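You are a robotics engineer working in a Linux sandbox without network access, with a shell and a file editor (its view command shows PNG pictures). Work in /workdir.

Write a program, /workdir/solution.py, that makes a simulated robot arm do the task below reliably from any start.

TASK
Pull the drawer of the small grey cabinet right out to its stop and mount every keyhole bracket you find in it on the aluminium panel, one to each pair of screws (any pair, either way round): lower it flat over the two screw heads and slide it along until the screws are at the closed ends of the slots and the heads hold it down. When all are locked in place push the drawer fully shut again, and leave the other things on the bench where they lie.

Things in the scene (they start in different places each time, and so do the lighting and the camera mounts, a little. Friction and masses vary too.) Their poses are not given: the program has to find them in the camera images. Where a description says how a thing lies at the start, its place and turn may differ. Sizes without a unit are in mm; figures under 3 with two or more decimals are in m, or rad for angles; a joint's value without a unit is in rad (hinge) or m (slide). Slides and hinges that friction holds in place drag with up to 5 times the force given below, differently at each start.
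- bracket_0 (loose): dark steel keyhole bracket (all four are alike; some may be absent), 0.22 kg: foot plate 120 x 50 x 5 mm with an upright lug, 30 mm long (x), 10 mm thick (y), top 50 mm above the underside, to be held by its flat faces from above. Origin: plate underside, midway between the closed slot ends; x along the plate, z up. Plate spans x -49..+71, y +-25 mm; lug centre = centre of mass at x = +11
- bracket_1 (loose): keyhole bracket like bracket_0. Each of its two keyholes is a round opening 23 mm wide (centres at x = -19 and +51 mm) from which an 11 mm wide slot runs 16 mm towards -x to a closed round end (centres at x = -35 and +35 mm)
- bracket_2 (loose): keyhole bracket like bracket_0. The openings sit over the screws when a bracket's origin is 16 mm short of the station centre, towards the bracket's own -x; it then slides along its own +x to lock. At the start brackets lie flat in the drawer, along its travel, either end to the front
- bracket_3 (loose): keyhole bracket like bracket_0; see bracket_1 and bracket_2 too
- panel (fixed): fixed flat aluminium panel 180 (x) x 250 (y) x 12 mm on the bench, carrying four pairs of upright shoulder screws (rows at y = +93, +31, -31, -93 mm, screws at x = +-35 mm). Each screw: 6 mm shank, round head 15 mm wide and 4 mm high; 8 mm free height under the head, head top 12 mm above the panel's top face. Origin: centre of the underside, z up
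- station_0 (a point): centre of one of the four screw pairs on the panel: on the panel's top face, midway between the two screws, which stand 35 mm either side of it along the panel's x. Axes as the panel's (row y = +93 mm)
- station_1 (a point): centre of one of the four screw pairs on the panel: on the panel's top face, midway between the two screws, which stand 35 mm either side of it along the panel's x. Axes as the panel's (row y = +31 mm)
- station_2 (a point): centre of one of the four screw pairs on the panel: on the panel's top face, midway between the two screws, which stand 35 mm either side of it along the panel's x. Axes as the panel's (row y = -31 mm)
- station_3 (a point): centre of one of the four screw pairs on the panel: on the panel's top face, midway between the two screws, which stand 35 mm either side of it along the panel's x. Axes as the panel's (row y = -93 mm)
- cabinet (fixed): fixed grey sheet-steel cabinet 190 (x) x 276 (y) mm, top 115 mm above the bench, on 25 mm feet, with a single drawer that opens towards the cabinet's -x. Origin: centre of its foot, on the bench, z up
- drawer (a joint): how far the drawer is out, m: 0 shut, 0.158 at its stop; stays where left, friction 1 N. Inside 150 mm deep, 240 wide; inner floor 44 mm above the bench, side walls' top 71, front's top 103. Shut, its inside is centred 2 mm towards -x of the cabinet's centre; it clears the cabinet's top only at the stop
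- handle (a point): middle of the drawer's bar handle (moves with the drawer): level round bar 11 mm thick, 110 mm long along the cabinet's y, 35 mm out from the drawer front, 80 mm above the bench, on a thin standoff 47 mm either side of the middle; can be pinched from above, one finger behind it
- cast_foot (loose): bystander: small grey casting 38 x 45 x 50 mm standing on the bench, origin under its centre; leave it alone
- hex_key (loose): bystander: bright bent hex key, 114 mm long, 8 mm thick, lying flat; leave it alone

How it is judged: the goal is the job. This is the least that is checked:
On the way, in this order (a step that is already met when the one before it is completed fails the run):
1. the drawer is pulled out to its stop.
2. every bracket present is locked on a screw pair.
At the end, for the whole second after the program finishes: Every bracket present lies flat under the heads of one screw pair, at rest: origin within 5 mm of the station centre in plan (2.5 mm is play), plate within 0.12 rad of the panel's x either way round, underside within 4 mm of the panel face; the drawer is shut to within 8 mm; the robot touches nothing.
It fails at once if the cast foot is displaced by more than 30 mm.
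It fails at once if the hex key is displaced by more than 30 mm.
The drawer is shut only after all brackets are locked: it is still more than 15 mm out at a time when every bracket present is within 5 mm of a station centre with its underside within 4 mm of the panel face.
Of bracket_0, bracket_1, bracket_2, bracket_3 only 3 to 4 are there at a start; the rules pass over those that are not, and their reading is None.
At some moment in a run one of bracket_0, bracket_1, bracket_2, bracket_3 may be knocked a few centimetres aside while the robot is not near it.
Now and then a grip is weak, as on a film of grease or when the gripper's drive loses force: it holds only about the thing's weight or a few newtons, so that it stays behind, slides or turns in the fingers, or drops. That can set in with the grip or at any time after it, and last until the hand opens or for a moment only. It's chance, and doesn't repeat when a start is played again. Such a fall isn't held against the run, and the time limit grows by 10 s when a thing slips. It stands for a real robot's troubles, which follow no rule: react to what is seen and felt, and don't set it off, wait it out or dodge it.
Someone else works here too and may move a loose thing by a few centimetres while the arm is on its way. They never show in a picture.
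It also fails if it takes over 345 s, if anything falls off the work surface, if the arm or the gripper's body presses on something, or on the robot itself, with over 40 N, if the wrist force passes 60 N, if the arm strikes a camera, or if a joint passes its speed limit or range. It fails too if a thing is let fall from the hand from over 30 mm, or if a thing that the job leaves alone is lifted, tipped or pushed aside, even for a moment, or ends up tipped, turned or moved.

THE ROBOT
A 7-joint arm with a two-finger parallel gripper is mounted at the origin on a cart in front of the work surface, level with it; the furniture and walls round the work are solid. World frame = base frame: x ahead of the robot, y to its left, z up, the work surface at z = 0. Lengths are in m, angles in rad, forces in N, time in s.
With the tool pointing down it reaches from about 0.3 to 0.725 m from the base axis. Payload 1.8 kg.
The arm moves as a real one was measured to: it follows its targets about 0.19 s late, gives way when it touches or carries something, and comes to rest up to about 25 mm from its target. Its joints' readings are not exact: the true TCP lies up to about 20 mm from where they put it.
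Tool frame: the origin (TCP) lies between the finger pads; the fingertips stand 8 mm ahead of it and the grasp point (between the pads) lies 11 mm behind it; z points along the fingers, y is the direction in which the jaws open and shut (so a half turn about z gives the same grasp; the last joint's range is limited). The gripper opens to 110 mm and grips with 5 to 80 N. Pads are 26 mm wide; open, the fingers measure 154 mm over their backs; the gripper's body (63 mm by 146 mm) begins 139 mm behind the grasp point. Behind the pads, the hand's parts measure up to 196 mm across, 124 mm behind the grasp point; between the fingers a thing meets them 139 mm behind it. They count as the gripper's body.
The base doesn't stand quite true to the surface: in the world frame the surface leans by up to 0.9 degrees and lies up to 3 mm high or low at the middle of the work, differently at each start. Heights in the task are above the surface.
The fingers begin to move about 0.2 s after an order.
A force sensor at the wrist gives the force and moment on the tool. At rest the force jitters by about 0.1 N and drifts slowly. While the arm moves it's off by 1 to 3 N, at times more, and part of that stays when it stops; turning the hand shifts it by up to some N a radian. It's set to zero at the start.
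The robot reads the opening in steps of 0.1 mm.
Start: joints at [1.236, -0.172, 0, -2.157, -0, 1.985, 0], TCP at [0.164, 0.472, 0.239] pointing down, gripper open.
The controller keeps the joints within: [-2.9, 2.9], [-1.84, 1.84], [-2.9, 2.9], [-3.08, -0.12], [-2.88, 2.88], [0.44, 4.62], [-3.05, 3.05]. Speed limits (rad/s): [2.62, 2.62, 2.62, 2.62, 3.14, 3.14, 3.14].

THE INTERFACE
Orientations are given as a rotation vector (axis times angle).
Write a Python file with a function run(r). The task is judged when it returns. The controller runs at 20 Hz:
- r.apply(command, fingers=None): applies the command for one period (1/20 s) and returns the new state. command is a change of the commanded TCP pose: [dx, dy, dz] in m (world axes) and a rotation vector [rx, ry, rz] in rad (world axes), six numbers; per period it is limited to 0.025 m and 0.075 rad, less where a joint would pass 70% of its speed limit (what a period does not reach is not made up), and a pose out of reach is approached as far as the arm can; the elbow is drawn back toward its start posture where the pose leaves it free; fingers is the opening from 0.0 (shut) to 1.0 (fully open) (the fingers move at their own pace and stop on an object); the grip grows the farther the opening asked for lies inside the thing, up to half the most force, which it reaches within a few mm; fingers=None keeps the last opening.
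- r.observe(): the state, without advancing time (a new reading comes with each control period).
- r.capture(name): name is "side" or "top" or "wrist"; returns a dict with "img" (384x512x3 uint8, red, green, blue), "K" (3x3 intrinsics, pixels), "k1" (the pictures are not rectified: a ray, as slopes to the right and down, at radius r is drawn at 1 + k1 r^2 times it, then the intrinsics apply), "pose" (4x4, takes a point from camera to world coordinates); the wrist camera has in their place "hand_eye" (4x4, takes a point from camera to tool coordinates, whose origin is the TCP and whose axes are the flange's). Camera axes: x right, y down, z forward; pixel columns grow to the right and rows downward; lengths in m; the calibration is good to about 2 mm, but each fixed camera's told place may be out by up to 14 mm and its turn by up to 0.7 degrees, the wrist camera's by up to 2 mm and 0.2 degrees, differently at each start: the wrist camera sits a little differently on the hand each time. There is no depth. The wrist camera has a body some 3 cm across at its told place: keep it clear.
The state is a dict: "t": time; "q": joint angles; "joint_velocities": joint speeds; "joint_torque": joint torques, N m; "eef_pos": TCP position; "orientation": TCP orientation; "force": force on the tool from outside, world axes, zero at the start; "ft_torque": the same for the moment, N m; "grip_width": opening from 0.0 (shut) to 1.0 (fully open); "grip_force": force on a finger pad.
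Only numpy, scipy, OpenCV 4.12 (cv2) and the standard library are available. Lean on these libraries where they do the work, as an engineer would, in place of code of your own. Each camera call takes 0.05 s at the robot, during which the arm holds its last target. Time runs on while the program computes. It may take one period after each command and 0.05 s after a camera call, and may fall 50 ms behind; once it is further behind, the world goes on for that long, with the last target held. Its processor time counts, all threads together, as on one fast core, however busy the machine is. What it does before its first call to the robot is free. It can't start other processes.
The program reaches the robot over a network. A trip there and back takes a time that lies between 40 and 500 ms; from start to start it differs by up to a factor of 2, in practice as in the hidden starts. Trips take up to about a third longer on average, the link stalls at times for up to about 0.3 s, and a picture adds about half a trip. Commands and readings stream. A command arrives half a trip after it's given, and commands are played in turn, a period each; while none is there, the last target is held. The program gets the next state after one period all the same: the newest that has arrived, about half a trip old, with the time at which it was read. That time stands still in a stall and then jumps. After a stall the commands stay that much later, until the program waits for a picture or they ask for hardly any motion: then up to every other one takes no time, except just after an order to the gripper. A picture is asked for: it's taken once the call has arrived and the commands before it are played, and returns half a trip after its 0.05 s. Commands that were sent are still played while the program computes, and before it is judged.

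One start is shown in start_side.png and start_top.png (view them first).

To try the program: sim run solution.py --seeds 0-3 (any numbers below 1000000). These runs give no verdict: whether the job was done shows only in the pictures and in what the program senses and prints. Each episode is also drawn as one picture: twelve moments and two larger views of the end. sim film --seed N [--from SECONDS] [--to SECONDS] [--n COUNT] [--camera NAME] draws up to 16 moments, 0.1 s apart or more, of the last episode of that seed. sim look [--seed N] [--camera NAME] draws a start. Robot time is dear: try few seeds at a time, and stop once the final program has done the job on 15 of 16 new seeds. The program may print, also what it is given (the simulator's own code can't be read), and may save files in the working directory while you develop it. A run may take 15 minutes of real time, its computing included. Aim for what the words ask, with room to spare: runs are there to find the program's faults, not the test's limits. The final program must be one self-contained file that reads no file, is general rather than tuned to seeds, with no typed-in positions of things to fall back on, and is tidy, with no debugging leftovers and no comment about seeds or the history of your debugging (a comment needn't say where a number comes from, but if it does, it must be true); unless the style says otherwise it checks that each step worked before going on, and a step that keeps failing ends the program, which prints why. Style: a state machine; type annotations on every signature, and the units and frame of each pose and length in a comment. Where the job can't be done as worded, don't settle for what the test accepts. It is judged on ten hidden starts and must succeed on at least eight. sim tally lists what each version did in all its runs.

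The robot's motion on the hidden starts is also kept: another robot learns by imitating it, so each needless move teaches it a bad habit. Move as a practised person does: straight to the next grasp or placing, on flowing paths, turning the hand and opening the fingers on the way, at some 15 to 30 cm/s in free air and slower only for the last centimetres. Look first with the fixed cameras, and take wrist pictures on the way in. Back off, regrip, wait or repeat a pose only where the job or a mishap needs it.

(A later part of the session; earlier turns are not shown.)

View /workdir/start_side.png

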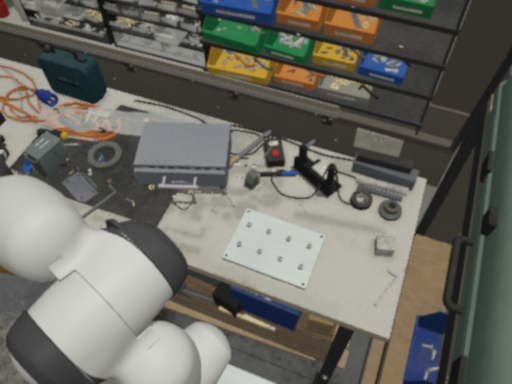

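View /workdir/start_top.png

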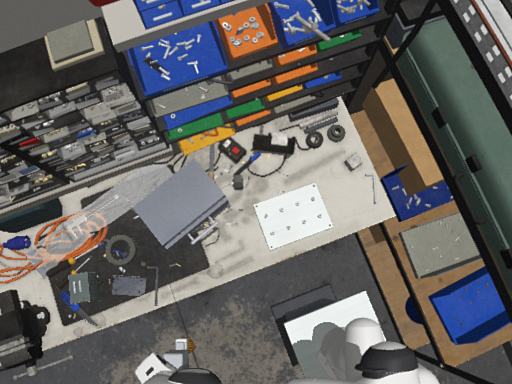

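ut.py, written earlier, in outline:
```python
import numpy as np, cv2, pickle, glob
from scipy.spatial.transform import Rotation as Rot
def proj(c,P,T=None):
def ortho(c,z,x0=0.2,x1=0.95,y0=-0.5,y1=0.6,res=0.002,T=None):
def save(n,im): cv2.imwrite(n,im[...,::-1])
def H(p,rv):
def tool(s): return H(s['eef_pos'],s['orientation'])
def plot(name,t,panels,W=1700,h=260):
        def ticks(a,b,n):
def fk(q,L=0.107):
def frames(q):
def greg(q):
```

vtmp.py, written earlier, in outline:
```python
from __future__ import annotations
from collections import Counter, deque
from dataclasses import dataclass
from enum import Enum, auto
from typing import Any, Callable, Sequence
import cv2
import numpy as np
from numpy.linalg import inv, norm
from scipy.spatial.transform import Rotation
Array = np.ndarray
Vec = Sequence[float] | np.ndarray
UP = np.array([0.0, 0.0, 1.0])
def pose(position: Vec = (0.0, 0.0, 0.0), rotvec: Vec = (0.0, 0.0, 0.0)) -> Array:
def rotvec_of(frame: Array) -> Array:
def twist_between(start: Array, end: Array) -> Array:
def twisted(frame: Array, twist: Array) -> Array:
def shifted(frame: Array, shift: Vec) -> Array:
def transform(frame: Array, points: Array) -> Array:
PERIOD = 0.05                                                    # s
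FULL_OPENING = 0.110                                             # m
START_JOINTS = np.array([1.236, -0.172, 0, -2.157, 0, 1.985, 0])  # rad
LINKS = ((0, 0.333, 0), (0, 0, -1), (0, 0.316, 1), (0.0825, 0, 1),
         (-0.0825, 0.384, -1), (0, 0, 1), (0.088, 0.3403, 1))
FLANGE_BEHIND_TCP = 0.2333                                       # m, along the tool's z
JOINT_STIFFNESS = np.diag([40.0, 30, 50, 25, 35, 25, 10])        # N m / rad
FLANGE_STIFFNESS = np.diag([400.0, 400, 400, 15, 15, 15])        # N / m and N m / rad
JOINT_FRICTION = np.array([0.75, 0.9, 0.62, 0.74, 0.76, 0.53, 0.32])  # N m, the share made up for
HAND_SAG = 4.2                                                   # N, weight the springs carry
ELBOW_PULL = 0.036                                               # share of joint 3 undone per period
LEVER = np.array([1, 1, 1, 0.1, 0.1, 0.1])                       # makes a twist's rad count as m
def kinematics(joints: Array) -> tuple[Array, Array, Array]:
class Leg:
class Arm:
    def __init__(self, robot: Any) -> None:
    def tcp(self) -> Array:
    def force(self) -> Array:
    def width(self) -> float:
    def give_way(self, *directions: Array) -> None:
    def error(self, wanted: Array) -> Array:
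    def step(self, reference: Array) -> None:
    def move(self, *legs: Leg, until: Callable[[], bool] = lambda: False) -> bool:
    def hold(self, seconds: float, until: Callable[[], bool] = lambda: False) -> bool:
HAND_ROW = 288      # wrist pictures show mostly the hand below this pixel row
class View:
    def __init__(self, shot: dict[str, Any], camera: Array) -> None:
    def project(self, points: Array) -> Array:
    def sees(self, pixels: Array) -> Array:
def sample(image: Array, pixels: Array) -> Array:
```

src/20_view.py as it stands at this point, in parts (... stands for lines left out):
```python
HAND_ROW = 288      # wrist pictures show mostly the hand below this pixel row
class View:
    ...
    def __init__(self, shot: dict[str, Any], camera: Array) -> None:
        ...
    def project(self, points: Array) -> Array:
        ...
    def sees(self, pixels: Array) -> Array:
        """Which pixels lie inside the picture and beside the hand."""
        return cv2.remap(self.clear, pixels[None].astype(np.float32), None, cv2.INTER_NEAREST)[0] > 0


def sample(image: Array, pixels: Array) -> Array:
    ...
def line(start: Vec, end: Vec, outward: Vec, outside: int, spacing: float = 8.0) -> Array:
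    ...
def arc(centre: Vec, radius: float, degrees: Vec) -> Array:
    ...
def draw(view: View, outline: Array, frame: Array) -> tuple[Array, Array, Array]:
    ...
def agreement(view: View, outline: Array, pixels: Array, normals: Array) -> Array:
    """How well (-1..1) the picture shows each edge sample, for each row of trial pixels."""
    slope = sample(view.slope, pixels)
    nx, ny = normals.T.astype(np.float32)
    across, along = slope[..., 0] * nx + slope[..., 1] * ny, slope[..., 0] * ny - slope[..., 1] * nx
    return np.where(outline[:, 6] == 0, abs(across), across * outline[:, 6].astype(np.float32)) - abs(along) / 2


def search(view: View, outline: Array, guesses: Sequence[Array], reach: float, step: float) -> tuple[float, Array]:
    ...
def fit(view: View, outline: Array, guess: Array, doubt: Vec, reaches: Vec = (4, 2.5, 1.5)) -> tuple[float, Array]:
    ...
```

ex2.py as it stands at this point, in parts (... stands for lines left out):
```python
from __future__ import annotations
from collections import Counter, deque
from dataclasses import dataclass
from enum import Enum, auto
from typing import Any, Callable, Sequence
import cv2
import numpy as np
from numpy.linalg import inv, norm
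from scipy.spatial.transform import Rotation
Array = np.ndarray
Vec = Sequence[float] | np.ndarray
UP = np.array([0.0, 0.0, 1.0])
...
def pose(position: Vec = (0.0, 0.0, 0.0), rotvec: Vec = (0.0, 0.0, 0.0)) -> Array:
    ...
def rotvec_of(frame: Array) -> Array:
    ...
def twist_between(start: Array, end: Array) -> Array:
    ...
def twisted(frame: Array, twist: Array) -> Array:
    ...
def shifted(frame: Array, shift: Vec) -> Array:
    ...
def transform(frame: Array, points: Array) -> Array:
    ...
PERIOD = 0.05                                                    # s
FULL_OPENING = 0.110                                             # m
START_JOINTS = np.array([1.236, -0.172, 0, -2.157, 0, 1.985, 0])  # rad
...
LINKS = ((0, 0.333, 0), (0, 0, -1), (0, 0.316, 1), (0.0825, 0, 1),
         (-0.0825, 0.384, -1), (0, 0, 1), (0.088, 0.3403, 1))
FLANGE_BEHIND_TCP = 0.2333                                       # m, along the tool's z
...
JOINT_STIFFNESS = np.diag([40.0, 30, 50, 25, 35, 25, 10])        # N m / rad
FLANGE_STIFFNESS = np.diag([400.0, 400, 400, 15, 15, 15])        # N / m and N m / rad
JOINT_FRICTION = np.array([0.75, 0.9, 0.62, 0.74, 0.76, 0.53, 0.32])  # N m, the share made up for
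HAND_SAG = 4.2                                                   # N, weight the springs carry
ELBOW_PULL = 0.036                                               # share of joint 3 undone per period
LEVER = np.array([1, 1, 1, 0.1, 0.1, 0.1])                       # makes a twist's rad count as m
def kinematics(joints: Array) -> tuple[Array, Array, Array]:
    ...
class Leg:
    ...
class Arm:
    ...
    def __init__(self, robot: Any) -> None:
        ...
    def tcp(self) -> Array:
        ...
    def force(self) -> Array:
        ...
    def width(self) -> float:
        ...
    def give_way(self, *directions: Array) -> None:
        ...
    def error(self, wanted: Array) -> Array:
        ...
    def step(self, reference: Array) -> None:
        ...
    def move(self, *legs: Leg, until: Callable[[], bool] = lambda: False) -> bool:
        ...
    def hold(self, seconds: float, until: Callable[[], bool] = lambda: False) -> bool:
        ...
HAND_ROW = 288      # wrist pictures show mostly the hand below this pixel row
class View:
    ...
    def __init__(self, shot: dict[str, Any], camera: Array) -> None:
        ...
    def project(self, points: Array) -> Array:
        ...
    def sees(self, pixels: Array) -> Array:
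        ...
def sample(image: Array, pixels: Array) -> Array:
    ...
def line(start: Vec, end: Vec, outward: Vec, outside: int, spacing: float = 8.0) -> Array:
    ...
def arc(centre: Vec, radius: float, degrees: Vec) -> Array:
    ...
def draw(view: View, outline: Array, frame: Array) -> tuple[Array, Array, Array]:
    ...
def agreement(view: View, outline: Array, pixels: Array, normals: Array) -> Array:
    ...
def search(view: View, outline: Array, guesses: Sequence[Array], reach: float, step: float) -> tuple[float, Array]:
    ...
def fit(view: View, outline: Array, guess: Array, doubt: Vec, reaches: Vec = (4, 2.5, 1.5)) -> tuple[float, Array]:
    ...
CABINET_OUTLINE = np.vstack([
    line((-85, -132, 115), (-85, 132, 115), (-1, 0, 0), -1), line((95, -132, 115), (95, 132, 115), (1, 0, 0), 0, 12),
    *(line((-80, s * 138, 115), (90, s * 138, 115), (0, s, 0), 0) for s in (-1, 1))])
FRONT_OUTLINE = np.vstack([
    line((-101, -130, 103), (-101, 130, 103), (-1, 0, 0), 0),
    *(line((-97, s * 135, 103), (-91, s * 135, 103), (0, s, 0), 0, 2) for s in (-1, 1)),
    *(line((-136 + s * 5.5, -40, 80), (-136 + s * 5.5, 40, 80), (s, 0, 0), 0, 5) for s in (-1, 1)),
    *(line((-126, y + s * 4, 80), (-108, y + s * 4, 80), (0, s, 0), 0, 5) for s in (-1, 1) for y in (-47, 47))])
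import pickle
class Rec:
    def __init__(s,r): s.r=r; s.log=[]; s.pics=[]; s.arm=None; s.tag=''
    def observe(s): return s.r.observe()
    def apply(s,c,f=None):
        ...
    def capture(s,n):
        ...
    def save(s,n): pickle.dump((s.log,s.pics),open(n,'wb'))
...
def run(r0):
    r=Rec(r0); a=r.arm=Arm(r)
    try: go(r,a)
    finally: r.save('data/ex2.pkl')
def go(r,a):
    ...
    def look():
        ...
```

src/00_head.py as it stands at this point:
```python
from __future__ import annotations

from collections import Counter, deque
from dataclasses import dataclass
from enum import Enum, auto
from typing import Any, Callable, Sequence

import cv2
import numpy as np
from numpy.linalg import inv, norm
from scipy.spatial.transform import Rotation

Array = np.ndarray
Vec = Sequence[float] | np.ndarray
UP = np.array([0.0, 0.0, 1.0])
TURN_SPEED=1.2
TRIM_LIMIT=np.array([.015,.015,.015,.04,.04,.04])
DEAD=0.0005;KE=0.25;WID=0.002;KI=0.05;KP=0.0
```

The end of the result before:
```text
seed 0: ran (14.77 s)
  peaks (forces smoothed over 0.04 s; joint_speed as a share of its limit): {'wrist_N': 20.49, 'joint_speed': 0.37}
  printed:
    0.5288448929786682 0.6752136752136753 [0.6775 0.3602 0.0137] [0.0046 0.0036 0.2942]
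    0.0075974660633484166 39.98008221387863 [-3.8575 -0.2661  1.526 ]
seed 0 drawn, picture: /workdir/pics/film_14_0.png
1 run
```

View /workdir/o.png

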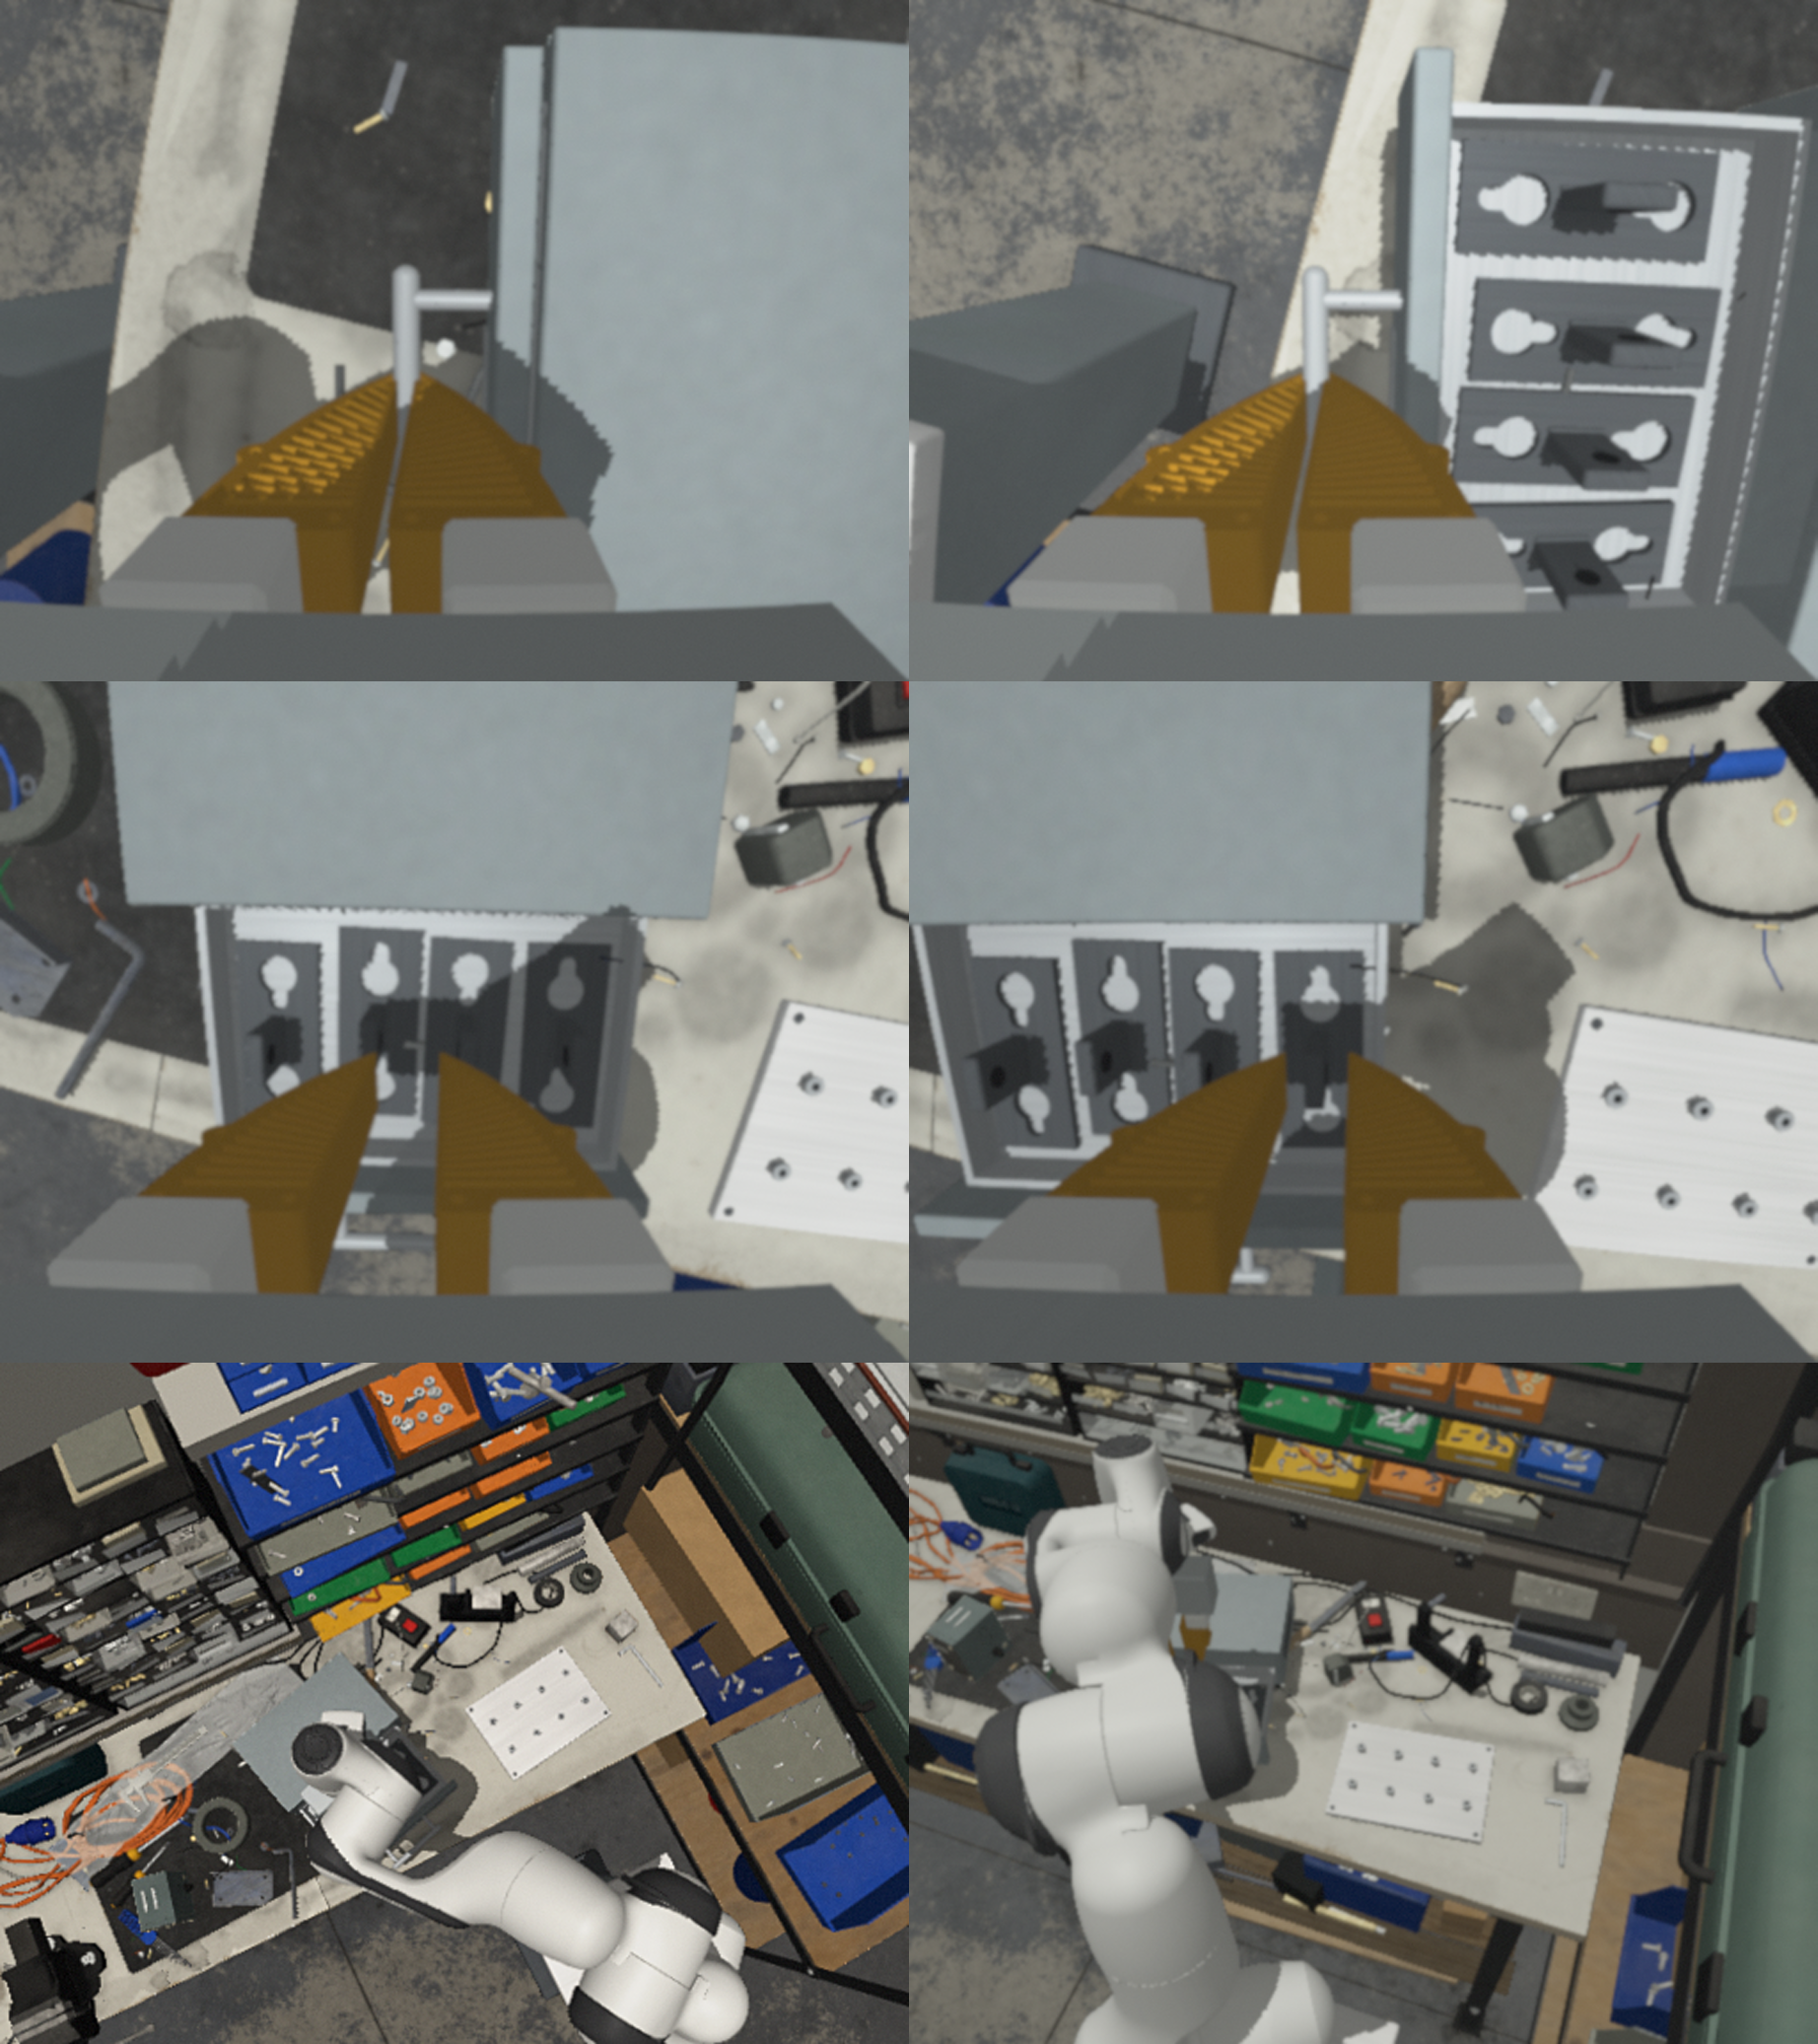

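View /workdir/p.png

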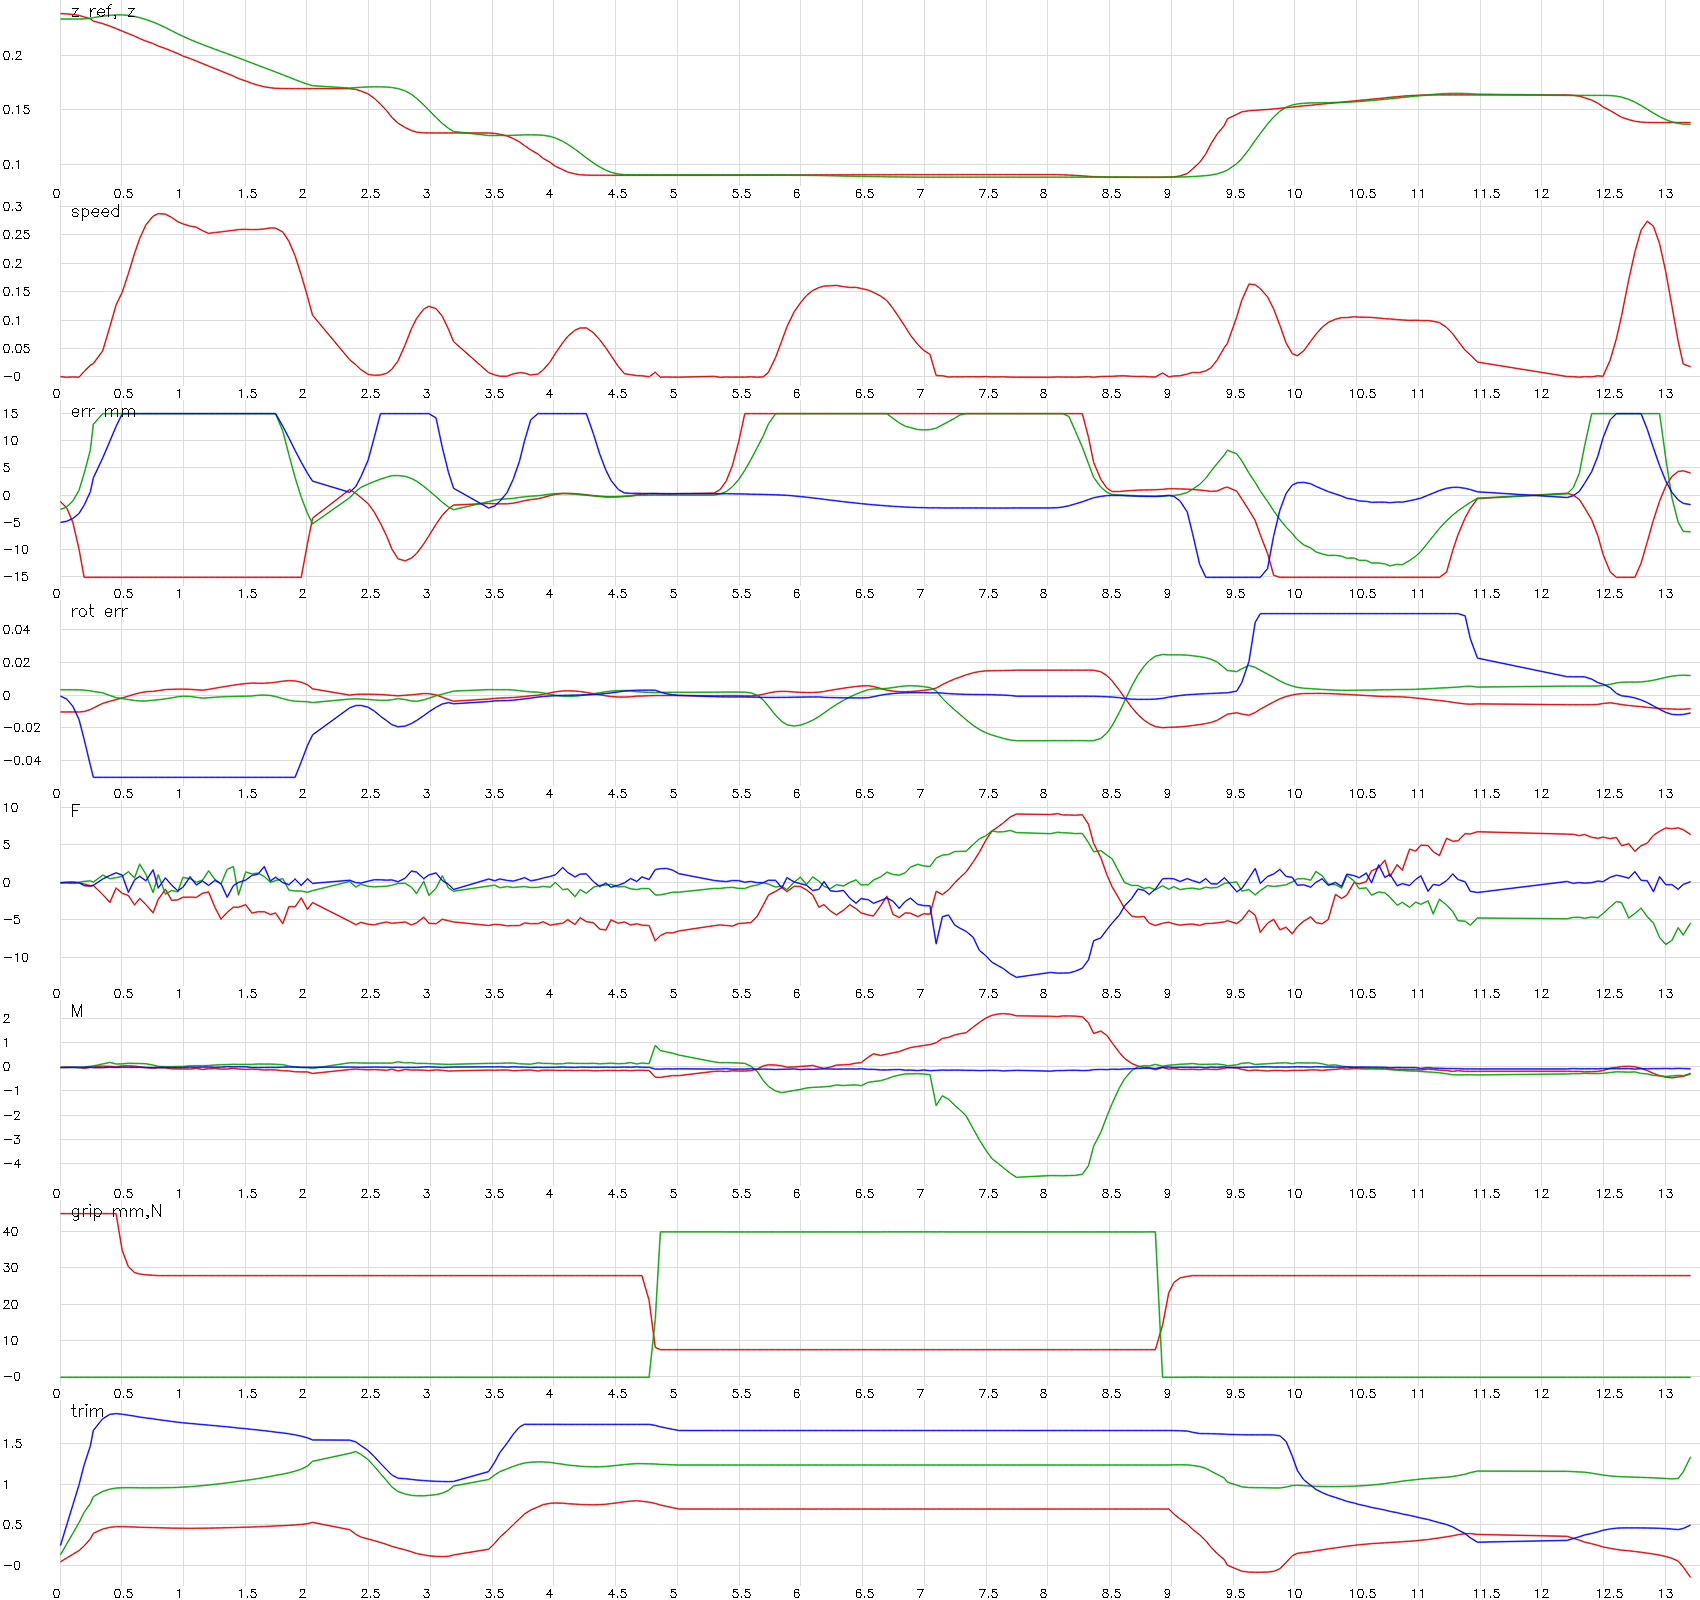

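```bash
cd /workdir; cat > src/40_things.py <<'E'

# ---------------------------------------------------------------- panel
# Lengths in m, in the panel's frame.

PANEL_TOP, HEAD_HEIGHT = 0.012, 0.012
STATION_ROWS = (-0.093, -0.031, 0.031, 0.093)
# The dark dots on the panel: the screws' sockets and the holes in its corners.
PANEL_DOTS = np.array([[x, y, PANEL_TOP + HEAD_HEIGHT] for x in (-0.035, 0.035) for y in STATION_ROWS]
                      + [[x, y, PANEL_TOP] for x in (-0.080, 0.080) for y in (-0.115, 0.115)])


def dark_dots(view: View) -> Array:
    """Centres (pixels) of the small dark spots in a picture."""
    shade = np.log(view.grey + 5)
    depth = cv2.GaussianBlur(shade, (0, 0), 3.0) - cv2.GaussianBlur(shade, (0, 0), 1.5)
    peaks = (depth == cv2.dilate(depth, np.ones((9, 9)))) & (depth > 0.09) & (view.clear > 0)
    row, column = np.add(np.nonzero(peaks[1:-1, 1:-1]), 1)
    before = np.c_[depth[row, column - 1], depth[row - 1, column]]
    after = np.c_[depth[row, column + 1], depth[row + 1, column]]
    return np.c_[column, row] + 0.5 * (before - after) / (before + after - 2 * depth[row, column, None] - 1e-9)


def locate_panel(view: View, guess: Array, reach: float) -> Array | None:
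    """Panel pose (world, m) from a wrist picture, given a guess within `reach` (m) of it."""
    dots = dark_dots(view)
    if len(dots) < 4:
        return None
    tree = cKDTree(dots)
    nearness = np.zeros(view.grey.shape, np.float32)
    nearness[tuple(np.round(dots[:, ::-1]).astype(int).T)] = 1
    nearness = cv2.GaussianBlur(nearness, (0, 0), 2.5)
    ticks = np.arange(-reach, reach + 0.001, 0.003)
    slides = np.stack(np.meshgrid(ticks, ticks, np.linspace(-0.5, 0.5, 5) * reach), -1).reshape(-1, 1, 3)
    best = (-1.0, guess)
    for yaw in np.linspace(-1.6, 1.6, 5) * reach:
        turned = guess @ pose(rotvec=UP * yaw)
        scores = sample(nearness, view.project(transform(turned, PANEL_DOTS) + slides)).sum(1)
        if scores.max() > best[0]:
            best = (scores.max(), shifted(turned, slides[scores.argmax(), 0]))
    frame, change = best[1], np.zeros(6)

    def drawn(trial: Array) -> Array:
        return view.project(transform(frame @ pose(trial[:3], trial[3:]), PANEL_DOTS))

    def misfit(trial: Array, pixels: Array, used: Array) -> Array:
        return np.r_[(drawn(trial) - pixels)[used].ravel(), trial[3:5] * 10]

    for limit in (5.0, 2.5, 1.0):
        gaps, nearest = tree.query(drawn(change))
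        if np.sum(gaps < limit) < 5:
            return None
        change = least_squares(misfit, change, args=(dots[nearest], gaps < limit), loss="soft_l1",
                               f_scale=0.4, x_scale="jac", max_nfev=10).x
    return frame @ pose(change[:3], change[3:])


# ---------------------------------------------------------------- brackets
# A bracket's frame here has the task's axes, with the origin under the middle of the lug.

HALF_TURN = pose(rotvec=UP * np.pi)
OPENINGS = (40, -30)                                        # mm along x
LUG = np.array([[-0.016, -0.006, 0.0], [0.016, 0.006, 0.051]])  # m, corners of a box round the lug
PLATE_OUTLINE = np.vstack([
    *(line((-56, s * 25, 3), (56, s * 25, 3), (0, s, 0), 1, 7) for s in (-1, 1)),
    *(line((s * 60, -21, 3), (s * 60, 21, 3), (s, 0, 0), 1, 6) for s in (-1, 1)),
    *(arc((x, 0, 3), 11.5, range(-140, 141, 20)) for x in OPENINGS)])
BRACKET_OUTLINE = np.vstack([
    PLATE_OUTLINE, *(arc((x - 16, 0, 3), 5.5, range(90, 271, 30)) for x in OPENINGS)])


def silhouette(view: View, outline: Array, bracket: Array) -> Array:
    """A bracket's outline at a pose (world, m) as the camera sees it: the plate's walls show or
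    hide, and the lug covers a part."""
    eye = transform(inv(bracket), view.camera[:3, 3])
    outline = outline.copy()
    outline[:, 2] = np.where(((eye - outline[:, :3]) * outline[:, 3:6]).sum(1) > 0, 0.0, 0.005)
    crossings = (LUG[:, None] - outline[:, :3]) / (eye - outline[:, :3] + 1e-12)
    enters, leaves = crossings.min(0).max(1), crossings.max(0).min(1)
    return outline[(enters > leaves) | (leaves < 0)]


def match(view: View, outline: Array, frames: Array) -> Array:
    """How well (-1..1) the picture shows an outline at each of a stack of poses (world, m)."""
    points = outline[:, :3] @ frames[:, :3, :3].transpose(0, 2, 1) + frames[:, None, :3, 3]
    along = np.cross(UP, outline[:, 3:6]) @ frames[:, :3, :3].transpose(0, 2, 1)
    pixels = view.project(points)
    normals = (view.project(points + 1e-4 * along) - pixels) @ [[0.0, 1.0], [-1.0, 0.0]]
    normals /= np.hypot(normals[..., :1], normals[..., 1:]) + 1e-9
    seen = view.sees(pixels)
    return (agreement(view, outline, pixels, normals) * seen).sum(1) / np.maximum(seen.sum(1), 0.4 * len(outline))


def fit_bracket(view: View, guesses: Sequence[Array], doubt: Vec, outline: Array = BRACKET_OUTLINE) -> tuple[float, Array]:
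    """Score and pose (world, m) of the best fit from any of the guesses; `doubt` as in `fit`."""
    best = (-1.0, guesses[0])
    for guess in guesses:
        shown = silhouette(view, outline, guess)
        found, bracket = fit(view, shown, guess, doubt)
        score = found * float(match(view, shown, bracket[None])[0])
        if score > best[0]:
            best = (score, bracket)
    return best


def propose_brackets(view: View, plane: Array, half_size: Vec) -> list[Array]:
    """Likely bracket poses (world, m), best first, on a rectangle: `half_size` (m) either side of
    a frame's origin in its xy plane. Finds the round openings, then turns a bracket about each."""
    cell = 0.0015
    xs, ys = np.meshgrid(*(np.arange(-half, half, cell) for half in half_size))
    plan = np.log(sample(view.grey, view.project(transform(plane, np.dstack([xs, ys, 0 * xs + 0.003])))) + 8)
    dx, dy = cv2.Sobel(plan, -1, 1, 0, scale=1 / 8), cv2.Sobel(plan, -1, 0, 1, scale=1 / 8)
    size = cv2.magnitude(dx, dy) + 0.03
    u, v = np.meshgrid(*[np.arange(-10, 11) * cell] * 2)
    ring = np.exp(-((np.hypot(u, v) - 0.011) / 0.0015) ** 2)
    ring /= -0.011 * ring.sum()
    roundness = cv2.filter2D(dx / size, -1, ring * u) + cv2.filter2D(dy / size, -1, ring * v)
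    peaks = (roundness == cv2.dilate(roundness, np.ones((11, 11)))) & (roundness > 0.3)
    centres = np.c_[xs[peaks], ys[peaks]][np.argsort(-roundness[peaks])[:14]]
    proposals = []
    for centre in centres:
        frames = plane @ pose([*centre, 0]) @ ABOUT_AN_OPENING
        scores = match(view, BRACKET_OUTLINE[::2], frames)
        proposals.append((scores.max(), frames[scores.argmax()]))
    proposals.sort(key=itemgetter(0), reverse=True)
    return [frame for score, frame in proposals if score > 0.2]

ABOUT_AN_OPENING = np.array([pose(rotvec=UP * yaw) @ pose((-x / 1000, 0, 0))
                             for yaw in np.radians(range(0, 360, 4)) for x in OPENINGS])
E
sed -i 's/^from scipy.spatial.transform/from operator import itemgetter\nfrom scipy.optimize import least_squares\nfrom scipy.spatial import cKDTree\nfrom scipy.spatial.transform/' src/00_head.py
python3 - <<'E'
s=open('src/20_view.py').read()
s=s.replace("return cv2.remap(self.clear, pixels[None].astype(np.float32), None, cv2.INTER_NEAREST)[0] > 0","grid = pixels.reshape(-1, pixels.shape[-2], 2).astype(np.float32)\n        return cv2.remap(self.clear, grid, None, cv2.INTER_NEAREST).reshape(pixels.shape[:-1]) > 0")
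s=s.replace("nx, ny = normals.T.astype(np.float32)","nx, ny = np.moveaxis(normals.astype(np.float32), -1, 0)")
open('src/20_view.py','w').write(s)
E
cat src/[0-4]*.py > vtmp.py; cat > a5.py <<'E'
from ut import *
import vtmp as S,time
cv2.setNumThreads(1)
log,pics=pickle.load(open('data/ex2.pkl','rb'))
C=S.pose([0.6775,0.3602,0.0137],[0,-0.01,0.2942]); ims=[]
for i in (3,4,7):
    c=pics[i]; v=S.View(c,tool(c['s'])@c['hand_eye']); t=time.process_time()
    if i>3:
        sc,C=S.search(v,S.CABINET_OUTLINE,[C],.012,.002); f,C=S.fit(v,S.CABINET_OUTLINE,C,[.01,.01,.005,.01,.01,.05]); print('cab',sc,f,C[:3,3],S.rotvec_of(C))
    P=S.propose_brackets(v,C@S.pose([-.16,0,.044]),(.085,.13)); t1=time.process_time(); it=[(S.CABINET_OUTLINE,C),(S.FRONT_OUTLINE,C@S.pose([-.158,0,0]))]
    for p in P:
        a=[S.fit_bracket(v,[g],[.005,.005,.003,.01,.01,.1]) for g in(p,p@S.HALF_TURN)]; s,B=max(a,key=lambda x:x[0]); L=np.linalg.inv(C)@B
        print(i,np.array([x[0] for x in a]),L[:3,3],S.rotvec_of(L)); it.append((S.silhouette(v,S.BRACKET_OUTLINE,B),B))
    print(t1-t,time.process_time()-t1); t=time.process_time()
    Pn=S.locate_panel(v,S.pose([.517,-.06,0],[0,0,.12]),.04); print(None if Pn is None else (Pn[:3,3],S.rotvec_of(Pn)),time.process_time()-t)
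    ims.append(overlay(S,v,it,4,(250,50,512,350) if i==3 else (100,90,400,330) if i==4 else (0,90,300,330),1.5))
b=np.vstack(ims[1:]); save('o.png',np.hstack([np.pad(ims[0],((0,len(b)-len(ims[0])),(0,0),(0,0))),b]))
E
OMP_NUM_THREADS=1 python3 a5.py
```

View /workdir/o.png

```text
3 [0.8147 0.3797] [-0.1659 -0.0241  0.0468] [ 0.0028 -0.014  -0.0452]
3 [0.7412 0.4018] [-0.1602  0.0303  0.047 ] [-0.0217 -0.0024  3.1044]
3 [0.8144 0.3872] [-0.1659 -0.0241  0.0469] [ 0.0027 -0.0132 -0.0452]
3 [0.5455 0.2595] [-0.1696  0.0923  0.0481] [-0.0007 -0.0059 -0.0296]
3 [0.5595 0.266 ] [-0.1695  0.0922  0.048 ] [ 0.0002 -0.0062 -0.0282]
3 [0.2484 0.2454] [-0.1655 -0.0872  0.0441] [-0.0001 -0.0001  3.1322]
3 [0.05   0.0082] [-0.2115 -0.0658  0.0438] [-0.0008 -0.0004  0.3945]
0.01745715400000003 0.024115967999999988
None 0.018126193999999984
cab 0.4432852566242218 0.8620689655172413 [0.6805 0.3577 0.0176] [ 0.0015 -0.0183  0.2794]
4 [0.8507 0.3902] [-0.1663 -0.089   0.0428] [ 0.     -0.0012 -3.1376]
4 [0.7445 0.3652] [-0.1607  0.0267  0.0426] [-0.0031 -0.0006  3.1132]
4 [0.7799 0.3633] [-0.1607  0.0267  0.0428] [-0.0043 -0.0009  3.1131]
4 [0.8509 0.3817] [-0.1663 -0.089   0.0428] [ 0.0004 -0.001  -3.1372]
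4 [0.7878 0.476 ] [-0.1658 -0.0278  0.0416] [ 0.0006 -0.0001 -0.0361]
4 [0.4865 0.21  ] [-0.17    0.0882  0.0441] [-0.0012 -0.0003 -0.0158]
4 [0.4865 0.2027] [-0.17    0.0882  0.0443] [-0.0008 -0.0001 -0.0163]
4 [0.0607 0.0371] [-0.2171  0.0513  0.043 ] [0.0006 0.0001 1.1836]
0.01917929500000004 0.027833541000000017
(array([ 0.5404, -0.0655,  0.0132]), array([ 0.0022, -0.0244,  0.1333])) 0.02268270800000005
cab 0.43566763401031494 0.8717948717948718 [0.6763 0.3598 0.0175] [ 0.0014 -0.0186  0.2859]
7 [0.7475 0.3709] [-0.1659 -0.0289  0.0435] [-0.0008 -0.     -0.0324]
7 [0.7678 0.281 ] [-0.1606  0.0257  0.0437] [-0.003   0.0022  3.1149]
7 [0.7245 0.3187] [-0.1668 -0.0895  0.0422] [ 0.0018  0.0001 -3.1371]
7 [0.639  0.2226] [-0.1703  0.0886  0.0421] [-0.0024 -0.0001 -0.017 ]
7 [0.7243 0.3002] [-0.1668 -0.0895  0.0422] [ 0.0032 -0.0005 -3.1372]
7 [0.7717 0.2915] [-0.1606  0.0257  0.0436] [-0.0029  0.0031  3.1157]
7 [0.6509 0.226 ] [-0.1703  0.0886  0.0422] [-0.0023 -0.0002 -0.0156]
7 [0.3054 0.7346] [-0.1667 -0.0896  0.0423] [ 0.0032  0.0008 -3.136 ]
7 [0.0848 0.0378] [-0.1877 -0.0378  0.0447] [-0.0001  0.0002  2.6503]
7 [0.0568 0.0154] [-0.1893 -0.0494  0.0442] [ 0.0002 -0.0004  1.3228]
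0.019284634999999994 0.03313343599999996
None 0.018746684000000013
```

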